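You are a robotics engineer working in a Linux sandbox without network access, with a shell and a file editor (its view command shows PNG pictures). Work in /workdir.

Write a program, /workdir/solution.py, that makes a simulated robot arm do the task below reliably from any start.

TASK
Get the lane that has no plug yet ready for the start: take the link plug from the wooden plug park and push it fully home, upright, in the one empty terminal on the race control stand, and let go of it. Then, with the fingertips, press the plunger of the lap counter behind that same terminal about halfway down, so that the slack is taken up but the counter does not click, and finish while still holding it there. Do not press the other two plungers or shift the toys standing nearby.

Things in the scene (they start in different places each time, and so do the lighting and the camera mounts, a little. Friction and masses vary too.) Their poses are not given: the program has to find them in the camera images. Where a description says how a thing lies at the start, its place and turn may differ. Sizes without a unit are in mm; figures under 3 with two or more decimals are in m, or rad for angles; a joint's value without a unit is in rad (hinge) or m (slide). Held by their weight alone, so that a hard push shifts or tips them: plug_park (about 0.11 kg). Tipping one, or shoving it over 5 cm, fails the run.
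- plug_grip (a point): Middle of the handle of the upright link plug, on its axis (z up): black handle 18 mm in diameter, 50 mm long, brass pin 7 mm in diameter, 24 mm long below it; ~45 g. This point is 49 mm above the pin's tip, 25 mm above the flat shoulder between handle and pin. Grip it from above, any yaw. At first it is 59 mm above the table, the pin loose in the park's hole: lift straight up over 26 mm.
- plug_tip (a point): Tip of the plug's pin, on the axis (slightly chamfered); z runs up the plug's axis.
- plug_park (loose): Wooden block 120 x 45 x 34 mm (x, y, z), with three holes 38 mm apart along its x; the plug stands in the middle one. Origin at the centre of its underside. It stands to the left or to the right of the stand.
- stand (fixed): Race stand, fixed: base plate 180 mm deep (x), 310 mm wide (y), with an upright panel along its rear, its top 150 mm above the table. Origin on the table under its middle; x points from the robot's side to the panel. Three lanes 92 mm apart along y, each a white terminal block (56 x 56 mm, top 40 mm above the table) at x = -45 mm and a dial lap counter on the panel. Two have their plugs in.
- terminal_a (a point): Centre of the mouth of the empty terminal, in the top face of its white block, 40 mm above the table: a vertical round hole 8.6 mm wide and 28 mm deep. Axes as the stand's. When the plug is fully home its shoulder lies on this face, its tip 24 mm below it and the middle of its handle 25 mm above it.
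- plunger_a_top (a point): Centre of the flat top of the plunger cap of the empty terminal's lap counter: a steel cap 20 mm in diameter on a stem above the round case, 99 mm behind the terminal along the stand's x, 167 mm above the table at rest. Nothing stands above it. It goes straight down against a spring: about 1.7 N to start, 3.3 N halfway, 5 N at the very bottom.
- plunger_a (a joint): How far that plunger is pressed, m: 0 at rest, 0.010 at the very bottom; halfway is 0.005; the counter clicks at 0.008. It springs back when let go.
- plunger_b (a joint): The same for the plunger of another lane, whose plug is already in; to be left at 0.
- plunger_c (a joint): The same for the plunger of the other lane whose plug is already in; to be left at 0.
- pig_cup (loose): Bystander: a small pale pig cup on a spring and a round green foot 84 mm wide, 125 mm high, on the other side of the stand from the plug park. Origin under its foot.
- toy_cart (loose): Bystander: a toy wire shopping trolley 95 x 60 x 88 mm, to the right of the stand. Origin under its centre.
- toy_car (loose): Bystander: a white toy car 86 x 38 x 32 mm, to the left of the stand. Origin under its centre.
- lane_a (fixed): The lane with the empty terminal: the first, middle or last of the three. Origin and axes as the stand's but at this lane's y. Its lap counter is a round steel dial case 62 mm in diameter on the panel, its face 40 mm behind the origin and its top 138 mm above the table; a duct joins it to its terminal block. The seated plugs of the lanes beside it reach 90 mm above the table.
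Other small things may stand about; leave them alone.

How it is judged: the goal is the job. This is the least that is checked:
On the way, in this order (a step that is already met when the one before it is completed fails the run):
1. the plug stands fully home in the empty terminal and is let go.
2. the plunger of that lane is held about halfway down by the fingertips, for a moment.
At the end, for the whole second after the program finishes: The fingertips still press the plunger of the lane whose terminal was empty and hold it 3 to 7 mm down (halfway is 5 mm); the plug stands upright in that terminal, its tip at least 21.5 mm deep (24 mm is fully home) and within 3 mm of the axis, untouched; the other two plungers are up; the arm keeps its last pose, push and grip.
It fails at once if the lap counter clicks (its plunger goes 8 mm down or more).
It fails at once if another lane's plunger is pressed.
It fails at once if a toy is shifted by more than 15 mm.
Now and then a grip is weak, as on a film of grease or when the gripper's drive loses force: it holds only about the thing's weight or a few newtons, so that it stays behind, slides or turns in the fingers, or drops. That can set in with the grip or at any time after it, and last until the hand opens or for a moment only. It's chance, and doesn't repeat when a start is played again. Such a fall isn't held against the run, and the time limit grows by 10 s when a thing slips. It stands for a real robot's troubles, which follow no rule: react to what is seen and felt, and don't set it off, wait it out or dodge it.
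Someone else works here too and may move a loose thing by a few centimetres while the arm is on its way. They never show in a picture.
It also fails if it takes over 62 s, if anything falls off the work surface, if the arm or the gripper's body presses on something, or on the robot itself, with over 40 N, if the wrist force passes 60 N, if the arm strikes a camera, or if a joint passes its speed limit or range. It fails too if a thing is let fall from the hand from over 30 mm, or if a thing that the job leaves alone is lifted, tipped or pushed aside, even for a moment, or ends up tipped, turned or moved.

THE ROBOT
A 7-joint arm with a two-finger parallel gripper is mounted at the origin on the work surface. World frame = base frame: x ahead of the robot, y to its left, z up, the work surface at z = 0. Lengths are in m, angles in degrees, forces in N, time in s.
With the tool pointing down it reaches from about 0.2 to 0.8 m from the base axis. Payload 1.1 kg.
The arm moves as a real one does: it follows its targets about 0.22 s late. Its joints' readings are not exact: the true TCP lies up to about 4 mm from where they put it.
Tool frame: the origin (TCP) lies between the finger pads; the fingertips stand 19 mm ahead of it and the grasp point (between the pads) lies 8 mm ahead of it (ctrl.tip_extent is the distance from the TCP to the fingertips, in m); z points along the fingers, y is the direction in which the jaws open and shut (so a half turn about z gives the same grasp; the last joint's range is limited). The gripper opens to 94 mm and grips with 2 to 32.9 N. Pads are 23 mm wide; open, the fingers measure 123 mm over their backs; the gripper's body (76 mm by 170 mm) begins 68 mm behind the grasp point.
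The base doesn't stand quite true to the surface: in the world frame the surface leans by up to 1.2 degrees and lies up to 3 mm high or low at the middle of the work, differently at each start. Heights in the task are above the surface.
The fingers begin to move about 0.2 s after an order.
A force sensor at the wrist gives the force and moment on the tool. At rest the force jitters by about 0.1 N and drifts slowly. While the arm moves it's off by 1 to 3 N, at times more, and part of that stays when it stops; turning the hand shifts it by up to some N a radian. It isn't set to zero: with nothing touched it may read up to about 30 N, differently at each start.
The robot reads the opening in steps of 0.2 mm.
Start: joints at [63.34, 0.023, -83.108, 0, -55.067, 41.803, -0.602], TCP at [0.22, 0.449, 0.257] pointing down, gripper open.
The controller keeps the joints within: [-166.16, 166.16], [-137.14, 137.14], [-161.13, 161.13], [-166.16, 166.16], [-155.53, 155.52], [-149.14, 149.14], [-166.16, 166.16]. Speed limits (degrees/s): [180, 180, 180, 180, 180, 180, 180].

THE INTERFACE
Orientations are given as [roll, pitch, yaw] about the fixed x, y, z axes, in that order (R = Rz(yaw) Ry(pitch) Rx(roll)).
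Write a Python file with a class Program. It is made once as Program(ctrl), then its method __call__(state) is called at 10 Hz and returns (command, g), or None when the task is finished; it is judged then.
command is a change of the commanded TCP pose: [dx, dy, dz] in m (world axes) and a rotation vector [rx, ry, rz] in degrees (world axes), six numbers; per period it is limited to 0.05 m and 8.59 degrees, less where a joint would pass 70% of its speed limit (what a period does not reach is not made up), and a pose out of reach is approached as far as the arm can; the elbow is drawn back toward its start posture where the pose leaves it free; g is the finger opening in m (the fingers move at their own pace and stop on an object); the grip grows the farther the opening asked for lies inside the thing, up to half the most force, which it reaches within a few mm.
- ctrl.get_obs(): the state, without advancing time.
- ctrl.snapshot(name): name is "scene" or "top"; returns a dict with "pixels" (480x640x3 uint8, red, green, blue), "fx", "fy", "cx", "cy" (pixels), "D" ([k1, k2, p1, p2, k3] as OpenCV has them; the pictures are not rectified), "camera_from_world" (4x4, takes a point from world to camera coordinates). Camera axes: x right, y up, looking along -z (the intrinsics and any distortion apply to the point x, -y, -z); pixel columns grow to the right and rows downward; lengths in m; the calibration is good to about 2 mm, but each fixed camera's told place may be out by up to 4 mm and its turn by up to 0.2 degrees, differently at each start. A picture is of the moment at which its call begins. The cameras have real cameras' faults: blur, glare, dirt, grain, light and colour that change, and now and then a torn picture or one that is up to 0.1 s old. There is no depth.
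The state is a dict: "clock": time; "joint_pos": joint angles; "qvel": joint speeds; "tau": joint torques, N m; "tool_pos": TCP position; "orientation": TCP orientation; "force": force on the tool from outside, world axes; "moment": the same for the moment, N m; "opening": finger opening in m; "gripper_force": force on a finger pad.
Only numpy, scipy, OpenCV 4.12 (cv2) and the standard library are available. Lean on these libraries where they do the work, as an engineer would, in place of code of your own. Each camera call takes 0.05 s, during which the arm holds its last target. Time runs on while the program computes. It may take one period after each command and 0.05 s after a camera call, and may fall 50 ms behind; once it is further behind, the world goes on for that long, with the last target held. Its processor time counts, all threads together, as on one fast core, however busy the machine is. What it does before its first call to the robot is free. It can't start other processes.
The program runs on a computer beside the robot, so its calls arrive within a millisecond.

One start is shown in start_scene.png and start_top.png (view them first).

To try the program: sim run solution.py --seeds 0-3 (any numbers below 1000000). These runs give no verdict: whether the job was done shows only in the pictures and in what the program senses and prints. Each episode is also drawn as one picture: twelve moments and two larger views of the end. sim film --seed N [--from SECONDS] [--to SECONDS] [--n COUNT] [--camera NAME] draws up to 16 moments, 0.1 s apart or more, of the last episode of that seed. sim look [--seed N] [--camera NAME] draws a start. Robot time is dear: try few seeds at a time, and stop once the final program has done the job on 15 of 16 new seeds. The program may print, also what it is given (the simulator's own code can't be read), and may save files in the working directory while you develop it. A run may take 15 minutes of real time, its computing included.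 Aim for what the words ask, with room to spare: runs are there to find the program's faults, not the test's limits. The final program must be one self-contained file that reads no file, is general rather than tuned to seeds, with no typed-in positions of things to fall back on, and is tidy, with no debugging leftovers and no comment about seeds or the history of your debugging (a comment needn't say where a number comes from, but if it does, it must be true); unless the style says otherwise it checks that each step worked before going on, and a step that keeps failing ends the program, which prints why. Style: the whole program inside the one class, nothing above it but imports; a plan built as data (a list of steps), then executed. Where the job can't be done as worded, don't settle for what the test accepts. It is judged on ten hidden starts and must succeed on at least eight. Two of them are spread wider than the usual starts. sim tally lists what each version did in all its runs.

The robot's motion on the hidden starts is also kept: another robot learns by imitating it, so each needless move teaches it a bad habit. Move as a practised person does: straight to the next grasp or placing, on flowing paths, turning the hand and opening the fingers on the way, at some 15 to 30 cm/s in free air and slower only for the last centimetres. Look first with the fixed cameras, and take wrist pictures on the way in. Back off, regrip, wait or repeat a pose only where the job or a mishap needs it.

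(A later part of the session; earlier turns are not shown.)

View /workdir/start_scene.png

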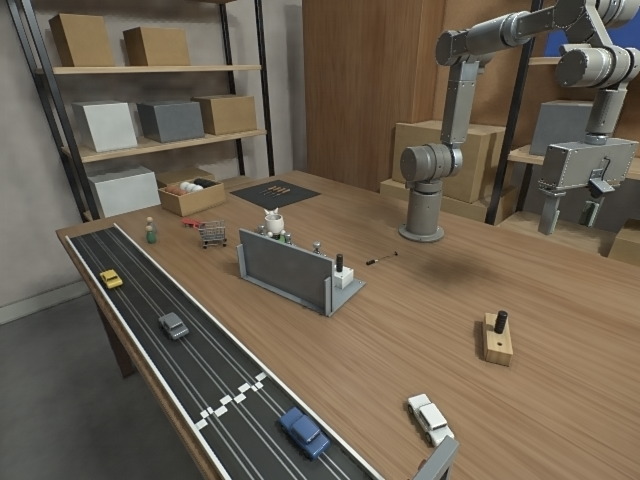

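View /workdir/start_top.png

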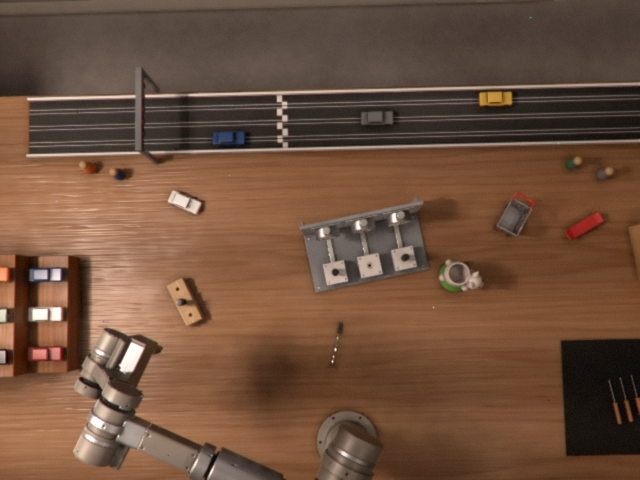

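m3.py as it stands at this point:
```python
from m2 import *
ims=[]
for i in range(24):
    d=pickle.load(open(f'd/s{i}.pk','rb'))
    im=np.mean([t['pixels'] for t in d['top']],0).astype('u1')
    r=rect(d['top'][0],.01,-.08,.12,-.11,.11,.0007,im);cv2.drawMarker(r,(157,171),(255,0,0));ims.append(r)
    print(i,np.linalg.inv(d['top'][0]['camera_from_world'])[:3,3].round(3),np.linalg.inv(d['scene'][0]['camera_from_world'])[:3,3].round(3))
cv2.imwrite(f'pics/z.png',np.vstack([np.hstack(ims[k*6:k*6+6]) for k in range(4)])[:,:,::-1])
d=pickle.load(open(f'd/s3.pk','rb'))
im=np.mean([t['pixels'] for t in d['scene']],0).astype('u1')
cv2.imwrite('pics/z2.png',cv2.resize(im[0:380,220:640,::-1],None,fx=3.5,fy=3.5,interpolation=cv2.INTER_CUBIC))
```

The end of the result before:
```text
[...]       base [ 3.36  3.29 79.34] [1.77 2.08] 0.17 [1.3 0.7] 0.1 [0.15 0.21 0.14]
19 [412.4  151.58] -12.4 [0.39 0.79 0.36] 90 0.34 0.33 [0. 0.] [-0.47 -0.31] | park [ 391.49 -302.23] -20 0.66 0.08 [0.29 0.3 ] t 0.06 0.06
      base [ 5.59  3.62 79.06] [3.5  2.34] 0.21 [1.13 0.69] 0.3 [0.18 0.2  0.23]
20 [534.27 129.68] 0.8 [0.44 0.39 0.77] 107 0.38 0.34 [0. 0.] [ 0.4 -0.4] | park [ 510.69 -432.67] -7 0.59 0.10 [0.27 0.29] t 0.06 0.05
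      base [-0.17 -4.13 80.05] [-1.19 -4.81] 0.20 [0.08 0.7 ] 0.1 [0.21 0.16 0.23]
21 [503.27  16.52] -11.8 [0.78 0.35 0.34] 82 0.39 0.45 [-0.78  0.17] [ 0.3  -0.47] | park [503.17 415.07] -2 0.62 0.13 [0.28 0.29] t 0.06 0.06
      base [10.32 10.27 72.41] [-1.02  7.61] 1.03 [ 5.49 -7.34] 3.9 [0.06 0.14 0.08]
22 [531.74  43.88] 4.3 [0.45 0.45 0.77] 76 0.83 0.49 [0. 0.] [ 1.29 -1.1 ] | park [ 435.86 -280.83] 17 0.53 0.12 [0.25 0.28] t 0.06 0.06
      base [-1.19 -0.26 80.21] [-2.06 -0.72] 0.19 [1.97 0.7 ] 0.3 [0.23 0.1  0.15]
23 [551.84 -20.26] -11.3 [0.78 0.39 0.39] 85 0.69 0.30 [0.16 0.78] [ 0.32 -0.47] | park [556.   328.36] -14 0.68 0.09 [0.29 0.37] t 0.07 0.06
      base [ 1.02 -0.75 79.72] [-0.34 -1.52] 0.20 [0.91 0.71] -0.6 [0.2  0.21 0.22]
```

```bash
cd /workdir; sed -i 's/.T,order=1)/.T,order=3,prefilter=False)/' vis.py; (sed '/^if __name__/,$d' vis.py; cat <<'E'
import pickle
from scipy.spatial.transform import Rotation as Rot
class Program(V):
    def __init__(s,c): s.c=c;s.g=s.run();s.log=[];s.shots={};s.tag=''
    def __call__(s,st):
        s.st=st
        r=next(s.g,None)
        s.log.append((s.tag,st,s.p.copy()))
        if r is None: pickle.dump((s.log,s.shots),open('exp.pk','wb'))
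        return r
    def go(s,p,R=None,T=1.,wait=0):
        p0,R0=s.p.copy(),s.R
        w=(R*R0.inv()).as_rotvec() if R is not None else np.zeros(3)
        n=int(round(T*10))
        for i in range(1,n+1+wait):
            u=min(i/n,1);u=u*u*(3-2*u) if s.smooth else u
            q=p0+(np.array(p)-p0)*u;Q=Rot.from_rotvec(w*u)*R0
            cmd=np.r_[q-s.p,(Q*s.R.inv()).as_rotvec(degrees=True)];s.p=q;s.R=Q
            yield cmd,s.open
    def snap(s,n): s.shots[n]=(s.c.get_obs(),s.c.snapshot('top'),s.c.snapshot('scene'))
    def run(s):
        s.smooth=True
        s.p=s.st['tool_pos'].copy();s.R=Rot.from_euler('xyz',s.st['orientation'],degrees=True);s.open=.05
        sh=s.c.snapshot('top')
        c,yaw,dark,*_=s.find_stand(sh);pk=s.find_park(sh,np.array([.47,0]),(.28,.58),(c,yaw))[0]
        b=s.find_base(sh)[1]+[.0013,.0007]
        h=c+(dark.argmax()-1)*.092*s.axes(yaw)[1]-b;pk=pk-b
        R=Rot.from_euler('xyz',[np.pi,0,np.pi+yaw])
        s.tag='go';yield from s.go([*pk,.15],R,2);s.tag='down';yield from s.go([*pk,.075],T=.8,wait=6)
        s.snap('pre');s.tag='close';s.open=0.;yield from s.go(s.p,T=1.2);s.snap('grip')
        s.tag='lift';yield from s.go([*pk,.18],T=.8,wait=8);s.snap('lift')
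        s.tag='carry';yield from s.go([*h,.18],T=1.8,wait=4);s.snap('over')
        h2=h-.012*s.axes(yaw)[0]
        s.tag='down';yield from s.go([*h2,.113],T=.8,wait=8);s.snap('hover')
        s.tag='touch';s.smooth=False;f0=s.st['force'][2]
        while s.st['force'][2]-f0<4 and s.p[2]>.09: yield from s.go(s.p-[0,0,.0005],T=.1)
        s.tag='hold';yield from s.go(s.p,T=1)
        s.tag='up';yield from s.go(s.p+[0,0,.0005],T=.1,wait=6)
        s.tag='x';yield from s.go(s.p+[.003,0,0],T=.6,wait=4)
        s.tag='y';yield from s.go(s.p+[0,.005,0],T=1,wait=4)
        s.tag='-y';yield from s.go(s.p+[0,-.005,0],T=1,wait=4)
        s.tag='tohole';yield from s.go([*h,s.p[2]],T=2,wait=4)
        s.snap('end');s.smooth=True
        s.tag='out';yield from s.go(s.p+[0,0,.15],T=1)
        R=Rot.from_euler('xyz',[np.pi,0,np.radians(-62)])
        yield from s.go([.66,.39,.27],R,T=2.5,wait=6);s.snap('side')
E
) > exp.py; sim run exp.py --seeds 0; cat > pl.py <<'E'
import pickle,numpy as np,cv2
np.set_printoptions(precision=2,suppress=True,linewidth=200,floatmode='fixed')
log,sh=pickle.load(open('exp.pk','rb'))
f0=log[0][1]['force'];m0=log[0][1]['moment']
for t,s,p in log[:-35]: print('%.2f %-6s'%(s['clock'],t),p*1e3,(s['tool_pos']-p)*1e3,s['force']-f0,((s['moment']-m0)*1e3).round().astype(int),'%.1f %.1f'%(s['opening']*1e3,s['gripper_force']))
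ims=[np.hstack([v[1]['pixels'],v[2]['pixels']]) for k,v in sh.items() if k in('pre','lift','over','hover','end','side')]
cv2.imwrite('pics/z.png',np.hstack([np.vstack(ims[:3]),np.vstack(ims[3:])])[:,:,::-1])
E
python3 pl.py
```

View /workdir/pics/z.png

```text
seed 0: ran (26.88 s, 0.13 s of it while the program computed)
  peaks (forces smoothed over 0.04 s; joint_speed as a share of its limit): {'wrist_N': 19.35, 'joint_speed': 0.33}
seed 0 drawn, picture: /workdir/pics/film_27_0.png
1 run
0.00 go     [221.10 447.59 255.90] [-1.68  1.23  0.77] [0.00 0.00 0.00] [0 0 0] 94.1 0.0
0.28 go     [225.91 444.06 253.69] [-6.51  4.76  2.98] [ 0.03 -0.10  0.02] [ 2 -2  3] 94.1 0.0
0.38 go     [233.52 438.49 250.19] [-14.11  10.33   6.48] [-0.14  0.03  0.11] [7 2 8] 94.1 0.0
0.48 go     [243.56 431.14 245.58] [-22.61  17.38  11.09] [-0.12 -0.03  0.03] [14 24  0] 81.4 0.0
0.58 go     [255.69 422.25 240.00] [-29.16  24.20  15.85] [-1.23  0.52 -0.21] [28  9 -2] 61.9 0.0
0.68 go     [269.56 412.08 233.63] [-35.54  28.28  18.32] [-1.06  0.54  0.39] [17  3  9] 51.5 0.0
0.78 go     [284.83 400.90 226.62] [-41.26  31.47  20.31] [-0.57 -0.07  0.24] [ 15 -18   5] 50.2 0.0
0.88 go     [301.13 388.95 219.12] [-46.18  34.50  22.41] [ 0.01 -0.93 -0.51] [ -7 -24   8] 50.0 0.0
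0.98 go     [318.14 376.48 211.31] [-49.77  37.45  24.18] [ 0.46 -1.03 -0.94] [ 15 -54   2] 50.0 0.0
1.08 go     [335.49 363.77 203.34] [-52.36  39.50  25.50] [1.61 0.61 0.50] [  5 -73   4] 50.0 0.0
1.18 go     [352.85 351.05 195.36] [-53.83  40.77  27.34] [ 2.64 -1.45  0.02] [-10 -92   4] 50.0 0.0
1.28 go     [369.86 338.59 187.55] [-54.07  41.34  29.95] [ 1.59 -1.16  0.59] [ -22 -117   10] 50.0 0.0
1.38 go     [386.16 326.64 180.05] [-53.16  41.13  30.87] [ 3.76 -0.28  0.45] [ -22 -142    6] 50.0 0.0
1.48 go     [401.43 315.45 173.04] [-51.30  39.84  30.07] [ 4.01 -1.68  0.75] [ -50 -152   13] 50.0 0.0
1.58 go     [415.30 305.29 166.67] [-48.33  37.72  28.67] [ 3.63 -1.83  0.51] [ -66 -184    7] 50.0 0.0
1.68 go     [427.43 296.40 161.09] [-44.23  34.75  26.81] [ 3.88 -3.27 -0.21] [ -85 -192   11] 50.0 0.0
1.78 go     [437.47 289.04 156.48] [-39.42  30.61  23.79] [ 2.78 -3.02 -0.50] [-102 -216   12] 50.0 0.0
1.88 go     [445.08 283.47 152.99] [-34.15  25.17  19.37] [ 5.06 -4.35 -0.30] [-119 -230    8] 50.0 0.0
1.98 go     [449.89 279.94 150.77] [-28.22  18.67  13.91] [ 4.61 -4.96  0.07] [-130 -243   18] 50.0 0.0
2.08 go     [451.58 278.71 150.00] [-20.59  11.79   8.91] [ 4.49 -5.07 -0.17] [-146 -248    5] 50.0 0.0
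2.18 down   [451.58 278.71 146.78] [-12.45   6.19   8.70] [ 3.98 -5.06 -0.44] [-160 -249   16] 50.0 0.0
2.28 down   [451.58 278.71 138.28] [-6.20  3.04 14.96] [ 5.16 -4.86  0.28] [-152 -257   20] 50.0 0.0
2.38 down   [451.58 278.71 126.27] [-2.69  1.60 24.60] [ 4.43 -5.74 -0.23] [-161 -251   16] 50.0 0.0
2.48 down   [451.58 278.71 112.50] [ 0.20  1.93 35.42] [ 4.28 -5.67 -0.02] [-170 -233   21] 50.0 0.0
2.58 down   [451.58 278.71  98.73] [ 3.08  3.17 43.68] [ 4.77 -5.31  0.91] [-150 -272   13] 50.0 0.0
2.68 down   [451.58 278.71  86.72] [ 2.28  2.50 43.38] [ 4.59 -5.30 -0.34] [-170 -239   22] 50.0 0.0
2.78 down   [451.58 278.71  78.22] [ 1.32  1.26 37.46] [ 5.71 -5.38 -1.11] [-158 -238   20] 50.0 0.0
2.88 down   [451.58 278.71  75.00] [ 0.67  0.74 27.05] [ 4.79 -6.20  0.08] [-156 -248   17] 50.0 0.0
2.98 down   [451.58 278.71  75.00] [ 0.26  0.46 15.56] [ 4.74 -6.04  0.07] [-151 -245    8] 50.0 0.0
3.08 down   [451.58 278.71  75.00] [-0.00  0.26  7.58] [ 5.10 -4.81  0.08] [-159 -240   15] 50.0 0.0
3.18 down   [451.58 278.71  75.00] [0.02 0.27 3.57] [ 4.63 -5.65 -0.37] [-157 -242   15] 50.0 0.0
3.28 down   [451.58 278.71  75.00] [0.28 0.42 2.17] [ 4.70 -5.51  0.03] [-161 -246   13] 50.0 0.0
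3.38 down   [451.58 278.71  75.00] [0.42 0.50 1.68] [ 4.59 -5.47 -0.05] [-158 -246   12] 50.0 0.0
3.48 down   [451.58 278.71  75.00] [0.41 0.50 1.38] [ 4.59 -5.33  0.13] [-155 -242   19] 50.0 0.0
3.58 close  [451.58 278.71  75.00] [0.34 0.46 1.16] [ 4.61 -5.48  0.13] [-161 -238   16] 50.0 0.0
3.78 close  [451.58 278.71  75.00] [0.25 0.41 0.93] [ 4.59 -5.55  0.07] [-161 -245   19] 50.0 0.0
3.88 close  [451.58 278.71  75.00] [0.23 0.39 0.88] [ 4.65 -5.45  0.03] [-164 -243   15] 50.0 0.0
3.98 close  [451.58 278.71  75.00] [0.22 0.38 0.85] [ 4.64 -5.42  0.11] [-158 -243   14] 37.4 0.0
4.08 close  [451.58 278.71  75.00] [0.22 0.34 0.84] [ 4.51 -5.78  0.30] [-177 -234   13] 17.9 0.4
4.18 close  [451.58 278.71  75.00] [0.26 0.29 0.84] [ 4.57 -5.42 -0.04] [-144 -229   20] 17.5 16.4
4.28 close  [451.58 278.71  75.00] [0.26 0.29 0.84] [ 4.61 -5.35 -0.09] [-143 -233   20] 17.5 16.4
4.38 close  [451.58 278.71  75.00] [0.26 0.29 0.84] [ 4.66 -5.43  0.03] [-146 -226   19] 17.5 16.4
4.48 close  [451.58 278.71  75.00] [0.26 0.29 0.84] [ 4.57 -5.31  0.03] [-148 -229   14] 17.5 16.4
4.58 close  [451.58 278.71  75.00] [0.26 0.29 0.84] [ 4.66 -5.30  0.02] [-152 -232   16] 17.5 16.4
4.68 close  [451.58 278.71  75.00] [0.26 0.29 0.84] [ 4.47 -5.40  0.19] [-149 -234   15] 17.5 16.4
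4.78 close  [451.58 278.71  75.00] [0.26 0.29 0.84] [ 4.56 -5.33 -0.06] [-144 -231   22] 17.5 16.4
4.88 lift   [451.58 278.71  79.51] [ 0.25  0.29 -3.67] [ 4.54 -5.31  0.03] [-149 -233   16] 17.5 16.4
5.08 lift   [451.58 278.71  91.41] [  0.26   0.29 -15.57] [ 4.62 -5.36  0.10] [-145 -222   13] 17.5 16.4
5.18 lift   [451.58 278.71 108.22] [  0.26   0.29 -32.38] [ 4.69 -5.27 -0.02] [-138 -227   18] 17.5 16.4
5.28 lift   [451.58 278.71 127.50] [ -1.74  -0.92 -51.16] [ 5.45 -5.63 -2.03] [-126 -306   23] 17.5 16.4
5.38 lift   [451.58 278.71 146.78] [ -3.41  -1.94 -60.79] [ 4.26 -5.28 -1.73] [-160 -230   20] 17.5 16.4
5.48 lift   [451.58 278.71 163.59] [ -1.28  -0.65 -59.00] [ 4.30 -6.24 -0.66] [-147 -258   13] 17.5 16.4
5.58 lift   [451.58 278.71 175.49] [  0.29   0.29 -50.35] [ 4.25 -5.36  0.16] [-150 -252   22] 17.5 16.4
5.68 lift   [451.58 278.71 180.00] [  0.89   0.65 -35.73] [ 5.39 -4.66  0.58] [-154 -252   15] 17.5 16.4
5.78 lift   [451.58 278.71 180.00] [  1.07   0.75 -19.71] [ 5.05 -6.50  0.38] [-154 -246   14] 17.5 16.4
5.88 lift   [451.58 278.71 180.00] [ 1.06  0.74 -8.62] [ 4.82 -6.05  0.52] [-158 -250   20] 17.5 16.4
5.98 lift   [451.58 278.71 180.00] [ 0.76  0.56 -3.08] [ 5.01 -5.26 -0.03] [-156 -250   19] 17.5 16.4
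6.08 lift   [451.58 278.71 180.00] [ 0.31  0.29 -1.15] [ 4.76 -5.10 -0.75] [-150 -244    8] 17.5 16.4
6.18 lift   [451.58 278.71 180.00] [ 0.09  0.16 -0.43] [ 4.66 -5.38 -0.54] [-154 -246   19] 17.5 16.4
6.28 lift   [451.58 278.71 180.00] [0.07 0.15 0.02] [ 4.47 -5.38 -0.82] [-150 -247   18] 17.5 16.4
6.38 lift   [451.58 278.71 180.00] [0.13 0.18 0.34] [ 4.77 -5.36 -0.76] [-154 -252   14] 17.5 16.4
6.48 lift   [451.58 278.71 180.00] [0.18 0.21 0.55] [ 4.65 -5.36 -0.70] [-154 -246   15] 17.5 16.4
6.58 carry  [452.12 276.07 180.00] [-0.33  2.87  0.67] [ 4.77 -5.38 -0.62] [-154 -249   20] 17.5 16.4
6.78 carry  [453.67 268.55 180.00] [-1.86 10.40  0.78] [ 4.68 -5.29 -0.69] [-155 -241   21] 17.5 16.4
6.88 carry  [456.10 256.76 180.00] [-3.91 21.40  1.23] [ 4.82 -5.15 -0.33] [-137 -237   17] 17.5 16.4
6.98 carry  [459.27 241.32 180.00] [-5.48 33.74  2.89] [ 4.65 -4.97 -0.46] [-133 -237   12] 17.5 16.4
7.08 carry  [463.08 222.82 180.00] [-6.59 45.65  4.83] [ 4.94 -4.75  0.07] [-116 -255   19] 17.5 16.4
7.18 carry  [467.39 201.89 180.00] [-9.14 55.04  3.78] [ 4.20 -4.50  0.11] [-134 -237   14] 17.5 16.4
7.28 carry  [472.08 179.13 180.00] [-11.50  62.58   2.40] [ 4.74 -5.18 -1.00] [-138 -237   18] 17.5 16.4
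7.38 carry  [477.01 155.15 180.00] [-12.96  68.71   1.98] [ 4.42 -4.80 -0.23] [-141 -245   18] 17.5 16.4
7.48 carry  [482.08 130.56 180.00] [-13.72  73.26   2.07] [ 4.55 -4.52 -0.66] [-138 -240   17] 17.5 16.4
7.58 carry  [487.14 105.97 180.00] [-14.14  75.89   2.15] [ 5.57 -5.14 -1.14] [-142 -245   17] 17.5 16.4
7.68 carry  [492.08  81.99 180.00] [-14.20  76.58   2.18] [ 3.41 -5.30 -0.29] [-146 -243   16] 17.5 16.4
7.78 carry  [496.76  59.23 180.00] [-13.89  75.32   2.20] [ 5.17 -4.54 -0.70] [-150 -239   19] 17.5 16.4
7.88 carry  [501.07  38.30 180.00] [-13.23  72.10   2.20] [ 4.92 -4.48  0.51] [-160 -241   20] 17.5 16.4
7.98 carry  [504.88  19.81 180.00] [-12.37  66.87   2.19] [ 3.58 -5.79 -0.54] [-160 -257   17] 17.5 16.4
8.08 carry  [508.06   4.36 180.00] [-12.09  59.56   2.19] [ 4.82 -4.85 -0.18] [-163 -249   12] 17.5 16.4
8.18 carry  [510.48  -7.42 180.00] [-12.25  50.32   2.00] [ 4.29 -4.74 -0.46] [-162 -236   11] 17.5 16.4
8.28 carry  [512.03 -14.94 180.00] [-11.54  39.26   1.52] [ 5.33 -5.49 -1.03] [-170 -252   13] 17.5 16.4
8.38 carry  [512.58 -17.58 180.00] [-9.33 26.29  1.47] [ 4.18 -6.06  0.05] [-170 -239   10] 17.5 16.4
8.48 carry  [512.58 -17.58 180.00] [-5.51 14.29  1.62] [ 4.46 -5.95  0.10] [-182 -253   18] 17.5 16.4
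8.58 carry  [512.58 -17.58 180.00] [-2.78  6.43  1.31] [ 4.83 -5.57 -1.05] [-184 -258   17] 17.5 16.4
8.68 carry  [512.58 -17.58 180.00] [-1.39  2.46  0.92] [ 4.75 -5.78 -0.88] [-171 -250   15] 17.5 16.4
8.78 carry  [512.58 -17.58 180.00] [-0.68  0.91  0.77] [ 5.15 -5.30 -0.64] [-155 -246   15] 17.5 16.4
8.88 down   [512.07 -17.46 177.12] [0.22 0.26 3.65] [ 4.63 -5.32 -0.71] [-153 -247   12] 17.5 16.4
9.08 down   [510.76 -17.13 169.53] [ 1.87 -0.34 11.25] [ 4.43 -5.41 -0.51] [-151 -238   14] 17.5 16.4
9.18 down   [508.89 -16.67 158.80] [ 3.99 -0.84 21.93] [ 4.55 -5.42 -0.48] [-161 -238   15] 17.5 16.4
9.28 down   [506.75 -16.14 146.50] [ 7.95 -1.46 33.54] [ 5.16 -5.50  0.17] [-154 -272   18] 17.5 16.4
9.38 down   [504.61 -15.61 134.20] [ 9.11 -1.94 38.73] [ 4.78 -5.70  0.38] [-156 -248   16] 17.5 16.4
9.48 down   [502.75 -15.15 123.47] [ 7.85 -2.26 37.88] [ 4.34 -5.54  0.26] [-159 -248   18] 17.5 16.4
9.58 down   [501.43 -14.82 115.88] [ 6.36 -2.46 33.05] [ 5.19 -5.45 -0.46] [-162 -242   21] 17.5 16.4
9.68 down   [500.93 -14.70 113.00] [ 4.44 -2.03 24.09] [ 5.23 -5.59 -0.21] [-150 -252   15] 17.5 16.4
9.78 down   [500.93 -14.70 113.00] [ 2.40 -1.89 13.97] [ 4.67 -5.32 -0.72] [-165 -244   19] 17.5 16.4
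9.88 down   [500.93 -14.70 113.00] [ 0.96 -1.83  6.89] [ 4.42 -5.69 -0.87] [-162 -242   17] 17.5 16.4
9.98 down   [500.93 -14.70 113.00] [ 0.39 -1.80  3.32] [ 4.23 -5.18 -0.84] [-160 -239   17] 17.5 16.4
10.08 down   [500.93 -14.70 113.00] [ 0.41 -1.79  2.02] [ 4.78 -5.71 -0.56] [-199 -246   17] 17.5 16.4
10.18 down   [500.93 -14.70 113.00] [ 0.46 -0.93  1.53] [ 4.75 -5.20 -0.54] [-152 -251   20] 17.5 16.4
10.28 down   [500.93 -14.70 113.00] [ 0.43 -0.24  1.26] [ 4.74 -5.53 -0.50] [-160 -241   17] 17.5 16.4
10.38 down   [500.93 -14.70 113.00] [0.36 0.15 1.08] [ 4.66 -5.52 -0.47] [-163 -246   17] 17.5 16.4
10.48 down   [500.93 -14.70 113.00] [0.31 0.33 0.96] [ 4.89 -5.48 -0.43] [-156 -245   16] 17.5 16.4
10.58 touch  [500.93 -14.70 112.50] [0.29 0.41 1.40] [ 4.75 -5.50 -0.46] [-159 -246   17] 17.5 16.4
10.78 touch  [500.93 -14.70 112.00] [0.27 0.44 1.84] [ 4.67 -5.61 -0.41] [-162 -243   21] 17.5 16.4
10.88 touch  [500.93 -14.70 111.50] [0.23 0.44 2.17] [ 4.72 -5.47 -0.23] [-161 -245   18] 17.5 16.4
10.98 touch  [500.93 -14.70 111.00] [0.12 0.44 2.30] [ 4.68 -5.48 -0.47] [-156 -224   21] 17.5 16.4
11.08 touch  [500.93 -14.70 110.50] [0.24 0.44 2.34] [ 4.76 -5.63 -0.70] [-165 -243   14] 17.5 16.4
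11.18 touch  [500.93 -14.70 110.00] [0.21 0.44 2.35] [ 4.60 -5.39 -0.67] [-164 -247   15] 17.5 16.4
11.28 touch  [500.93 -14.70 109.50] [0.21 0.44 2.36] [ 4.57 -5.55 -0.53] [-163 -241   18] 17.5 16.4
11.38 touch  [500.93 -14.70 109.00] [0.22 0.44 2.37] [ 4.52 -5.59 -0.53] [-164 -239   11] 17.5 16.4
11.48 touch  [500.93 -14.70 108.50] [0.22 0.44 2.38] [ 4.65 -5.39 -0.74] [-160 -247   16] 17.5 16.4
11.58 touch  [500.93 -14.70 108.00] [0.22 0.44 2.38] [ 4.67 -5.40 -0.54] [-156 -239   20] 17.5 16.4
11.68 touch  [500.93 -14.70 107.50] [0.22 0.44 2.38] [ 4.74 -5.53 -0.21] [-163 -243   22] 17.5 16.4
11.78 touch  [500.93 -14.70 107.00] [0.22 0.44 2.38] [ 4.93 -5.59 -0.40] [-157 -248   12] 17.5 16.4
11.88 touch  [500.93 -14.70 106.50] [0.22 0.44 2.38] [ 4.65 -5.57 -0.60] [-152 -251   17] 17.5 16.4
11.98 touch  [500.93 -14.70 106.00] [0.22 0.44 2.38] [ 4.97 -5.44 -0.41] [-159 -250   26] 17.5 16.4
12.08 touch  [500.93 -14.70 105.50] [0.22 0.44 2.39] [ 4.85 -5.44 -0.47] [-155 -247   17] 17.5 16.4
12.18 touch  [500.93 -14.70 105.00] [0.22 0.44 2.38] [ 4.83 -5.38 -0.41] [-153 -252   19] 17.5 16.4
12.28 touch  [500.93 -14.70 104.50] [0.21 0.44 2.38] [ 4.73 -5.33 -0.56] [-154 -247   13] 17.5 16.4
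12.38 touch  [500.93 -14.70 104.00] [0.22 0.44 2.38] [ 4.63 -5.14 -0.43] [-152 -242   14] 17.5 16.4
12.48 touch  [500.93 -14.70 103.50] [0.22 0.44 2.38] [ 4.67 -5.22 -0.30] [-156 -249   13] 17.5 16.4
12.58 touch  [500.93 -14.70 103.00] [0.22 0.44 2.39] [ 4.81 -5.27 -0.45] [-153 -250   19] 17.5 16.4
12.68 touch  [500.93 -14.70 102.50] [0.22 0.44 2.38] [ 4.73 -5.45 -0.48] [-158 -246   21] 17.5 16.4
12.78 touch  [500.93 -14.70 102.00] [0.22 0.44 2.38] [ 4.62 -5.29 -0.31] [-158 -250   22] 17.5 16.4
12.88 touch  [500.93 -14.70 101.50] [0.22 0.44 2.39] [ 4.71 -5.31 -0.31] [-156 -251   18] 17.5 16.4
12.98 touch  [500.93 -14.70 101.00] [0.21 0.44 2.38] [ 4.77 -5.53 -0.24] [-163 -252   10] 17.5 16.4
13.08 touch  [500.93 -14.70 100.50] [0.22 0.44 2.38] [ 5.01 -5.40 -0.25] [-161 -250   12] 17.5 16.4
13.18 touch  [500.93 -14.70 100.00] [0.22 0.44 2.38] [ 4.76 -5.29 -0.33] [-161 -246   23] 17.5 16.4
13.28 touch  [500.93 -14.70  99.50] [0.36 0.43 2.69] [ 4.33 -5.62  1.71] [-170 -163   16] 17.5 16.4
13.38 hold   [500.93 -14.70  99.50] [0.50 0.42 2.56] [ 4.03 -5.57  3.68] [-194  -79   19] 17.5 16.4
13.48 hold   [500.93 -14.70  99.50] [0.66 0.41 2.42] [ 3.34 -5.48  6.14] [-211   24   16] 17.5 16.4
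13.58 hold   [500.93 -14.70  99.50] [0.75 0.40 2.34] [ 3.29 -5.58  7.02] [-220   68   18] 17.5 16.4
13.68 hold   [500.93 -14.70  99.50] [0.78 0.40 2.31] [ 3.31 -5.58  7.25] [-222   90   15] 17.5 16.4
13.78 hold   [500.93 -14.70  99.50] [0.80 0.40 2.30] [ 3.18 -5.58  7.39] [-230   95   19] 17.5 16.4
13.88 hold   [500.93 -14.70  99.50] [0.80 0.40 2.30] [ 3.24 -5.72  7.28] [-224  100   16] 17.5 16.4
13.98 hold   [500.93 -14.70  99.50] [0.81 0.40 2.30] [ 3.18 -5.70  7.52] [-220  105   13] 17.5 16.4
14.08 hold   [500.93 -14.70  99.50] [0.81 0.40 2.29] [ 3.13 -5.69  7.53] [-226  105   17] 17.5 16.4
14.18 hold   [500.93 -14.70  99.50] [0.81 0.40 2.29] [ 3.19 -5.70  7.53] [-225  101   10] 17.5 16.4
14.28 hold   [500.93 -14.70  99.50] [0.82 0.40 2.29] [ 3.06 -5.66  7.49] [-227  116    7] 17.5 16.4
14.38 up     [500.93 -14.70 100.00] [0.82 0.40 1.79] [ 3.08 -5.72  7.43] [-226  112   16] 17.5 16.4
14.48 up     [500.93 -14.70 100.00] [0.83 0.40 1.79] [ 3.08 -5.68  7.53] [-225  108   18] 17.5 16.4
14.58 up     [500.93 -14.70 100.00] [0.82 0.40 1.78] [ 3.16 -5.58  7.44] [-230  111   18] 17.5 16.4
14.68 up     [500.93 -14.70 100.00] [0.82 0.40 1.79] [ 3.05 -5.64  7.51] [-224  116   18] 17.5 16.4
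14.78 up     [500.93 -14.70 100.00] [0.83 0.40 1.79] [ 3.05 -5.67  7.58] [-232  112   16] 17.5 16.4
14.88 up     [500.93 -14.70 100.00] [0.82 0.40 1.79] [ 3.02 -5.71  7.51] [-228  118   16] 17.5 16.4
14.98 up     [500.93 -14.70 100.00] [0.83 0.40 1.79] [ 3.05 -5.67  7.54] [-225  111   12] 17.5 16.4
15.08 x      [501.43 -14.70 100.00] [0.33 0.40 1.79] [ 3.01 -5.57  7.57] [-228  114   17] 17.5 16.4
15.18 x      [501.93 -14.70 100.00] [-0.17  0.40  1.79] [ 3.04 -5.62  7.57] [-229  111   12] 17.5 16.4
15.28 x      [502.43 -14.70 100.00] [-0.67  0.40  1.79] [ 3.17 -5.66  7.56] [-225  108   15] 17.5 16.4
15.38 x      [502.93 -14.70 100.00] [-1.14  0.40  1.72] [ 2.93 -5.83 10.41] [-224  122   19] 17.5 16.4
15.48 x      [503.43 -14.70 100.00] [-1.38  0.37  1.47] [ 2.29 -5.82 14.45] [-261  271   17] 17.5 16.5
15.58 x      [503.93 -14.70 100.00] [-1.71  0.36  1.29] [ 2.14 -6.13 17.67] [-295  347   15] 17.5 16.5
15.68 x      [503.93 -14.70 100.00] [-1.47  0.35  1.11] [ 2.38 -6.11 19.49] [-314  355   21] 17.5 16.5
15.78 x      [503.93 -14.70 100.00] [-1.08  0.33  1.03] [ 2.42 -6.15 18.40] [-362  347   22] 17.5 16.5
15.88 x      [503.93 -14.70 100.00] [-0.79  0.30  0.97] [ 2.32 -6.67 18.37] [-442  365   10] 17.5 16.5
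15.98 x      [503.93 -14.70 100.00] [-0.45  0.27  0.91] [ 2.36 -6.64 17.99] [-465  337   15] 17.5 16.5
16.08 y      [503.93 -14.20 100.00] [-0.46 -0.21  0.91] [ 2.37 -6.80 17.95] [-464  315   21] 17.5 16.5
16.18 y      [503.93 -13.70 100.00] [-0.44 -0.72  0.91] [ 2.21 -6.79 18.07] [-476  338   20] 17.5 16.5
16.28 y      [503.93 -13.20 100.00] [-0.44 -1.22  0.91] [ 2.17 -6.71 17.90] [-481  340   19] 17.5 16.5
16.38 y      [503.93 -12.70 100.00] [-0.44 -1.72  0.91] [ 2.15 -6.79 18.10] [-481  340   15] 17.5 16.5
16.48 y      [503.93 -12.20 100.00] [-0.43 -2.00  0.91] [ 2.29 -8.39 17.95] [-838  367   17] 17.5 16.5
16.58 y      [503.93 -11.70 100.00] [-0.41 -2.12  0.90] [ 2.45 -9.64 17.33] [-1157   312    19] 17.5 16.6
16.68 y      [503.93 -11.20 100.00] [-0.40 -2.37  0.91] [  2.31 -10.57  17.36] [-1397   294    16] 17.7 16.6
16.78 y      [503.93 -10.70 100.00] [-0.40 -2.78  0.91] [  2.39 -10.88  17.35] [-1440   303    24] 17.7 16.6
16.88 y      [503.93 -10.20 100.00] [-0.39 -3.12  0.91] [  2.72 -11.53  17.29] [-1571   289    27] 17.7 16.7
16.98 y      [503.93  -9.70 100.00] [-0.38 -3.44  0.92] [  2.73 -12.05  17.27] [-1711   282    24] 17.7 16.7
17.08 y      [503.93  -9.70 100.00] [-0.38 -3.25  0.92] [  2.69 -12.71  17.29] [-1843   271    14] 17.7 16.8
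17.18 y      [503.93  -9.70 100.00] [-0.38 -3.06  0.92] [  2.51 -13.13  17.02] [-1962   277    25] 17.7 16.8
17.28 y      [503.93  -9.70 100.00] [-0.37 -2.94  0.92] [  2.59 -13.32  17.01] [-2022   275    31] 17.7 16.9
17.38 y      [503.93  -9.70 100.00] [-0.37 -2.87  0.93] [  2.68 -13.61  16.95] [-2046   268    32] 17.7 16.9
17.48 -y     [503.93 -10.20 100.00] [-0.37 -2.35  0.92] [  2.57 -13.59  16.78] [-2064   277    31] 17.7 16.9
17.58 -y     [503.93 -10.70 100.00] [-0.37 -1.84  0.93] [  2.52 -13.61  16.96] [-2054   274    27] 17.7 16.9
17.68 -y     [503.93 -11.20 100.00] [-0.37 -1.34  0.93] [  2.46 -13.56  16.91] [-2057   273    24] 17.7 16.9
17.78 -y     [503.93 -11.70 100.00] [-0.37 -0.84  0.92] [  2.59 -13.65  16.90] [-2061   272    24] 17.7 16.9
17.88 -y     [503.93 -12.20 100.00] [-0.37 -0.34  0.93] [  2.50 -13.61  16.90] [-2063   276    25] 17.7 16.9
17.98 -y     [503.93 -12.70 100.00] [-0.38  0.16  0.92] [  2.54 -13.58  16.84] [-2059   270    30] 17.7 16.9
18.08 -y     [503.93 -13.20 100.00] [-0.37  0.66  0.92] [  2.65 -13.54  16.79] [-2054   275    22] 17.7 16.9
18.18 -y     [503.93 -13.70 100.00] [-0.37  1.16  0.92] [  2.62 -13.65  16.82] [-2045   266    26] 17.7 16.9
18.28 -y     [503.93 -14.20 100.00] [-0.37  1.66  0.92] [  2.74 -13.53  16.81] [-2049   266    26] 17.7 16.9
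18.38 -y     [503.93 -14.70 100.00] [-0.36  2.16  0.93] [  2.78 -13.37  16.98] [-2048   269    24] 17.7 16.9
18.48 -y     [503.93 -14.70 100.00] [-0.37  2.16  0.92] [  2.59 -13.64  16.82] [-2042   265    28] 17.7 16.9
18.58 -y     [503.93 -14.70 100.00] [-0.37  2.16  0.93] [  2.63 -13.58  17.01] [-2048   269    21] 17.7 16.9
18.68 -y     [503.93 -14.70 100.00] [-0.37  2.16  0.92] [  2.57 -13.47  16.96] [-2042   257    25] 17.7 16.9
18.78 -y     [503.93 -14.70 100.00] [-0.37  2.16  0.93] [  2.61 -13.43  16.98] [-2049   263    24] 17.7 16.9
18.88 tohole [504.36 -14.85 100.00] [-0.80  2.30  0.93] [  2.72 -13.51  16.99] [-2038   263    17] 17.7 16.9
18.98 tohole [504.79 -14.99 100.00] [-1.23  2.45  0.92] [  2.68 -13.54  16.87] [-2046   265    23] 17.7 16.9
19.08 tohole [505.22 -15.13 100.00] [-1.67  2.59  0.92] [  2.57 -13.50  16.91] [-2037   262    26] 17.7 16.9
19.18 tohole [505.66 -15.28 100.00] [-1.49  2.74  0.82] [  2.38 -13.02  15.29] [-1822   269    22] 17.7 16.8
19.28 tohole [506.09 -15.42 100.00] [-1.45  2.89  0.75] [  2.49 -12.37  16.86] [-1804   273    31] 17.7 16.8
19.38 tohole [506.52 -15.57 100.00] [-1.59  3.05  0.69] [  2.63 -11.79  16.41] [-1664   232    36] 17.7 16.8
19.48 tohole [506.95 -15.71 100.00] [-1.52  3.20  0.61] [  2.73 -11.37  15.77] [-1605   226    29] 17.7 16.8
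19.58 tohole [507.39 -15.85 100.00] [-1.62  3.31  0.59] [  2.97 -11.68  16.15] [-1661   231    37] 17.7 16.8
19.68 tohole [507.82 -16.00 100.00] [-1.56  3.46  0.51] [  2.96 -11.24  15.79] [-1594   205    34] 17.9 16.8
19.78 tohole [508.25 -16.14 100.00] [-1.45  3.59  0.43] [  3.37 -11.22  15.60] [-1542   162    38] 17.9 16.7
19.88 tohole [508.68 -16.29 100.00] [-1.57  3.71  0.41] [  2.99 -11.53  15.31] [-1604   180    41] 17.9 16.8
19.98 tohole [509.12 -16.43 100.00] [-1.55  3.85  0.32] [  3.28 -11.48  14.91] [-1567   140    45] 17.9 16.8
20.08 tohole [509.55 -16.57 100.00] [-1.57  3.99  0.25] [  3.39 -11.02  14.47] [-1483   117    47] 17.9 16.7
20.18 tohole [509.98 -16.72 100.00] [-1.59  4.11  0.20] [  3.46 -11.40  14.54] [-1580   128    44] 17.9 16.8
20.28 tohole [510.41 -16.86 100.00] [-1.58  4.25  0.11] [  3.52 -11.43  14.11] [-1549    92    53] 17.9 16.8
20.38 tohole [510.85 -17.01 100.00] [-1.64  4.40  0.03] [  3.79 -10.93  13.54] [-1484    71    48] 18.1 16.7
20.48 tohole [511.28 -17.15 100.00] [-1.59  4.15 -0.06] [  3.88 -10.11  13.05] [-1264    19    53] 17.9 16.5
20.58 tohole [511.71 -17.29 100.00] [-1.58  4.05 -0.15] [ 4.21 -9.68 12.87] [-1176    -6    50] 17.9 16.5
20.68 tohole [512.14 -17.44 100.00] [-1.64  4.05 -0.24] [ 4.35 -9.66 12.38] [-1149    -7    48] 17.9 16.5
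20.78 tohole [512.58 -17.58 100.00] [-1.71  4.06 -0.31] [ 3.90 -9.80 12.52] [-1176    12    46] 17.9 16.5
20.88 tohole [512.58 -17.58 100.00] [-1.34  3.93 -0.40] [ 4.11 -9.72 12.27] [-1167     8    49] 17.9 16.5
20.98 tohole [512.58 -17.58 100.00] [-0.98  3.80 -0.49] [ 4.09 -9.76 11.99] [-1143     4    54] 17.9 16.5
21.08 tohole [512.58 -17.58 100.00] [-0.71  3.71 -0.56] [ 4.22 -9.71 11.72] [-1140   -14    49] 17.9 16.5
21.18 tohole [512.58 -17.58 100.00] [-0.58  3.68 -0.58] [ 4.08 -9.42 11.75] [-1136     2    55] 17.9 16.5
21.28 out    [512.58 -17.58 104.20] [-0.55  3.64 -4.81] [ 4.07 -9.55 11.77] [-1186    -1    56] 17.9 16.5
21.48 out    [512.58 -17.58 115.60] [ -0.54   3.62 -16.19] [ 4.17 -9.68 11.14] [-1161   -10    53] 17.9 16.5
21.58 out    [512.58 -17.58 132.40] [ -1.02   3.66 -32.70] [ 3.53 -9.00  6.19] [-1055    42    50] 17.9 16.4
21.68 out    [512.58 -17.58 152.80] [ -2.17   4.00 -51.67] [ 4.86 -5.03 -1.25] [-166 -264   14] 17.7 16.1
21.78 out    [512.58 -17.58 175.00] [ -3.29   3.95 -65.17] [ 4.86 -4.19 -1.49] [-140 -242   15] 17.7 16.1
21.88 out    [512.58 -17.58 197.20] [ -1.36   2.50 -69.01] [ 4.98 -5.48 -0.76] [-155 -263   21] 17.7 16.1
21.98 out    [512.58 -17.58 217.60] [  0.33   1.37 -67.24] [ 4.20 -5.61 -0.60] [-159 -256   17] 17.7 16.1
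```

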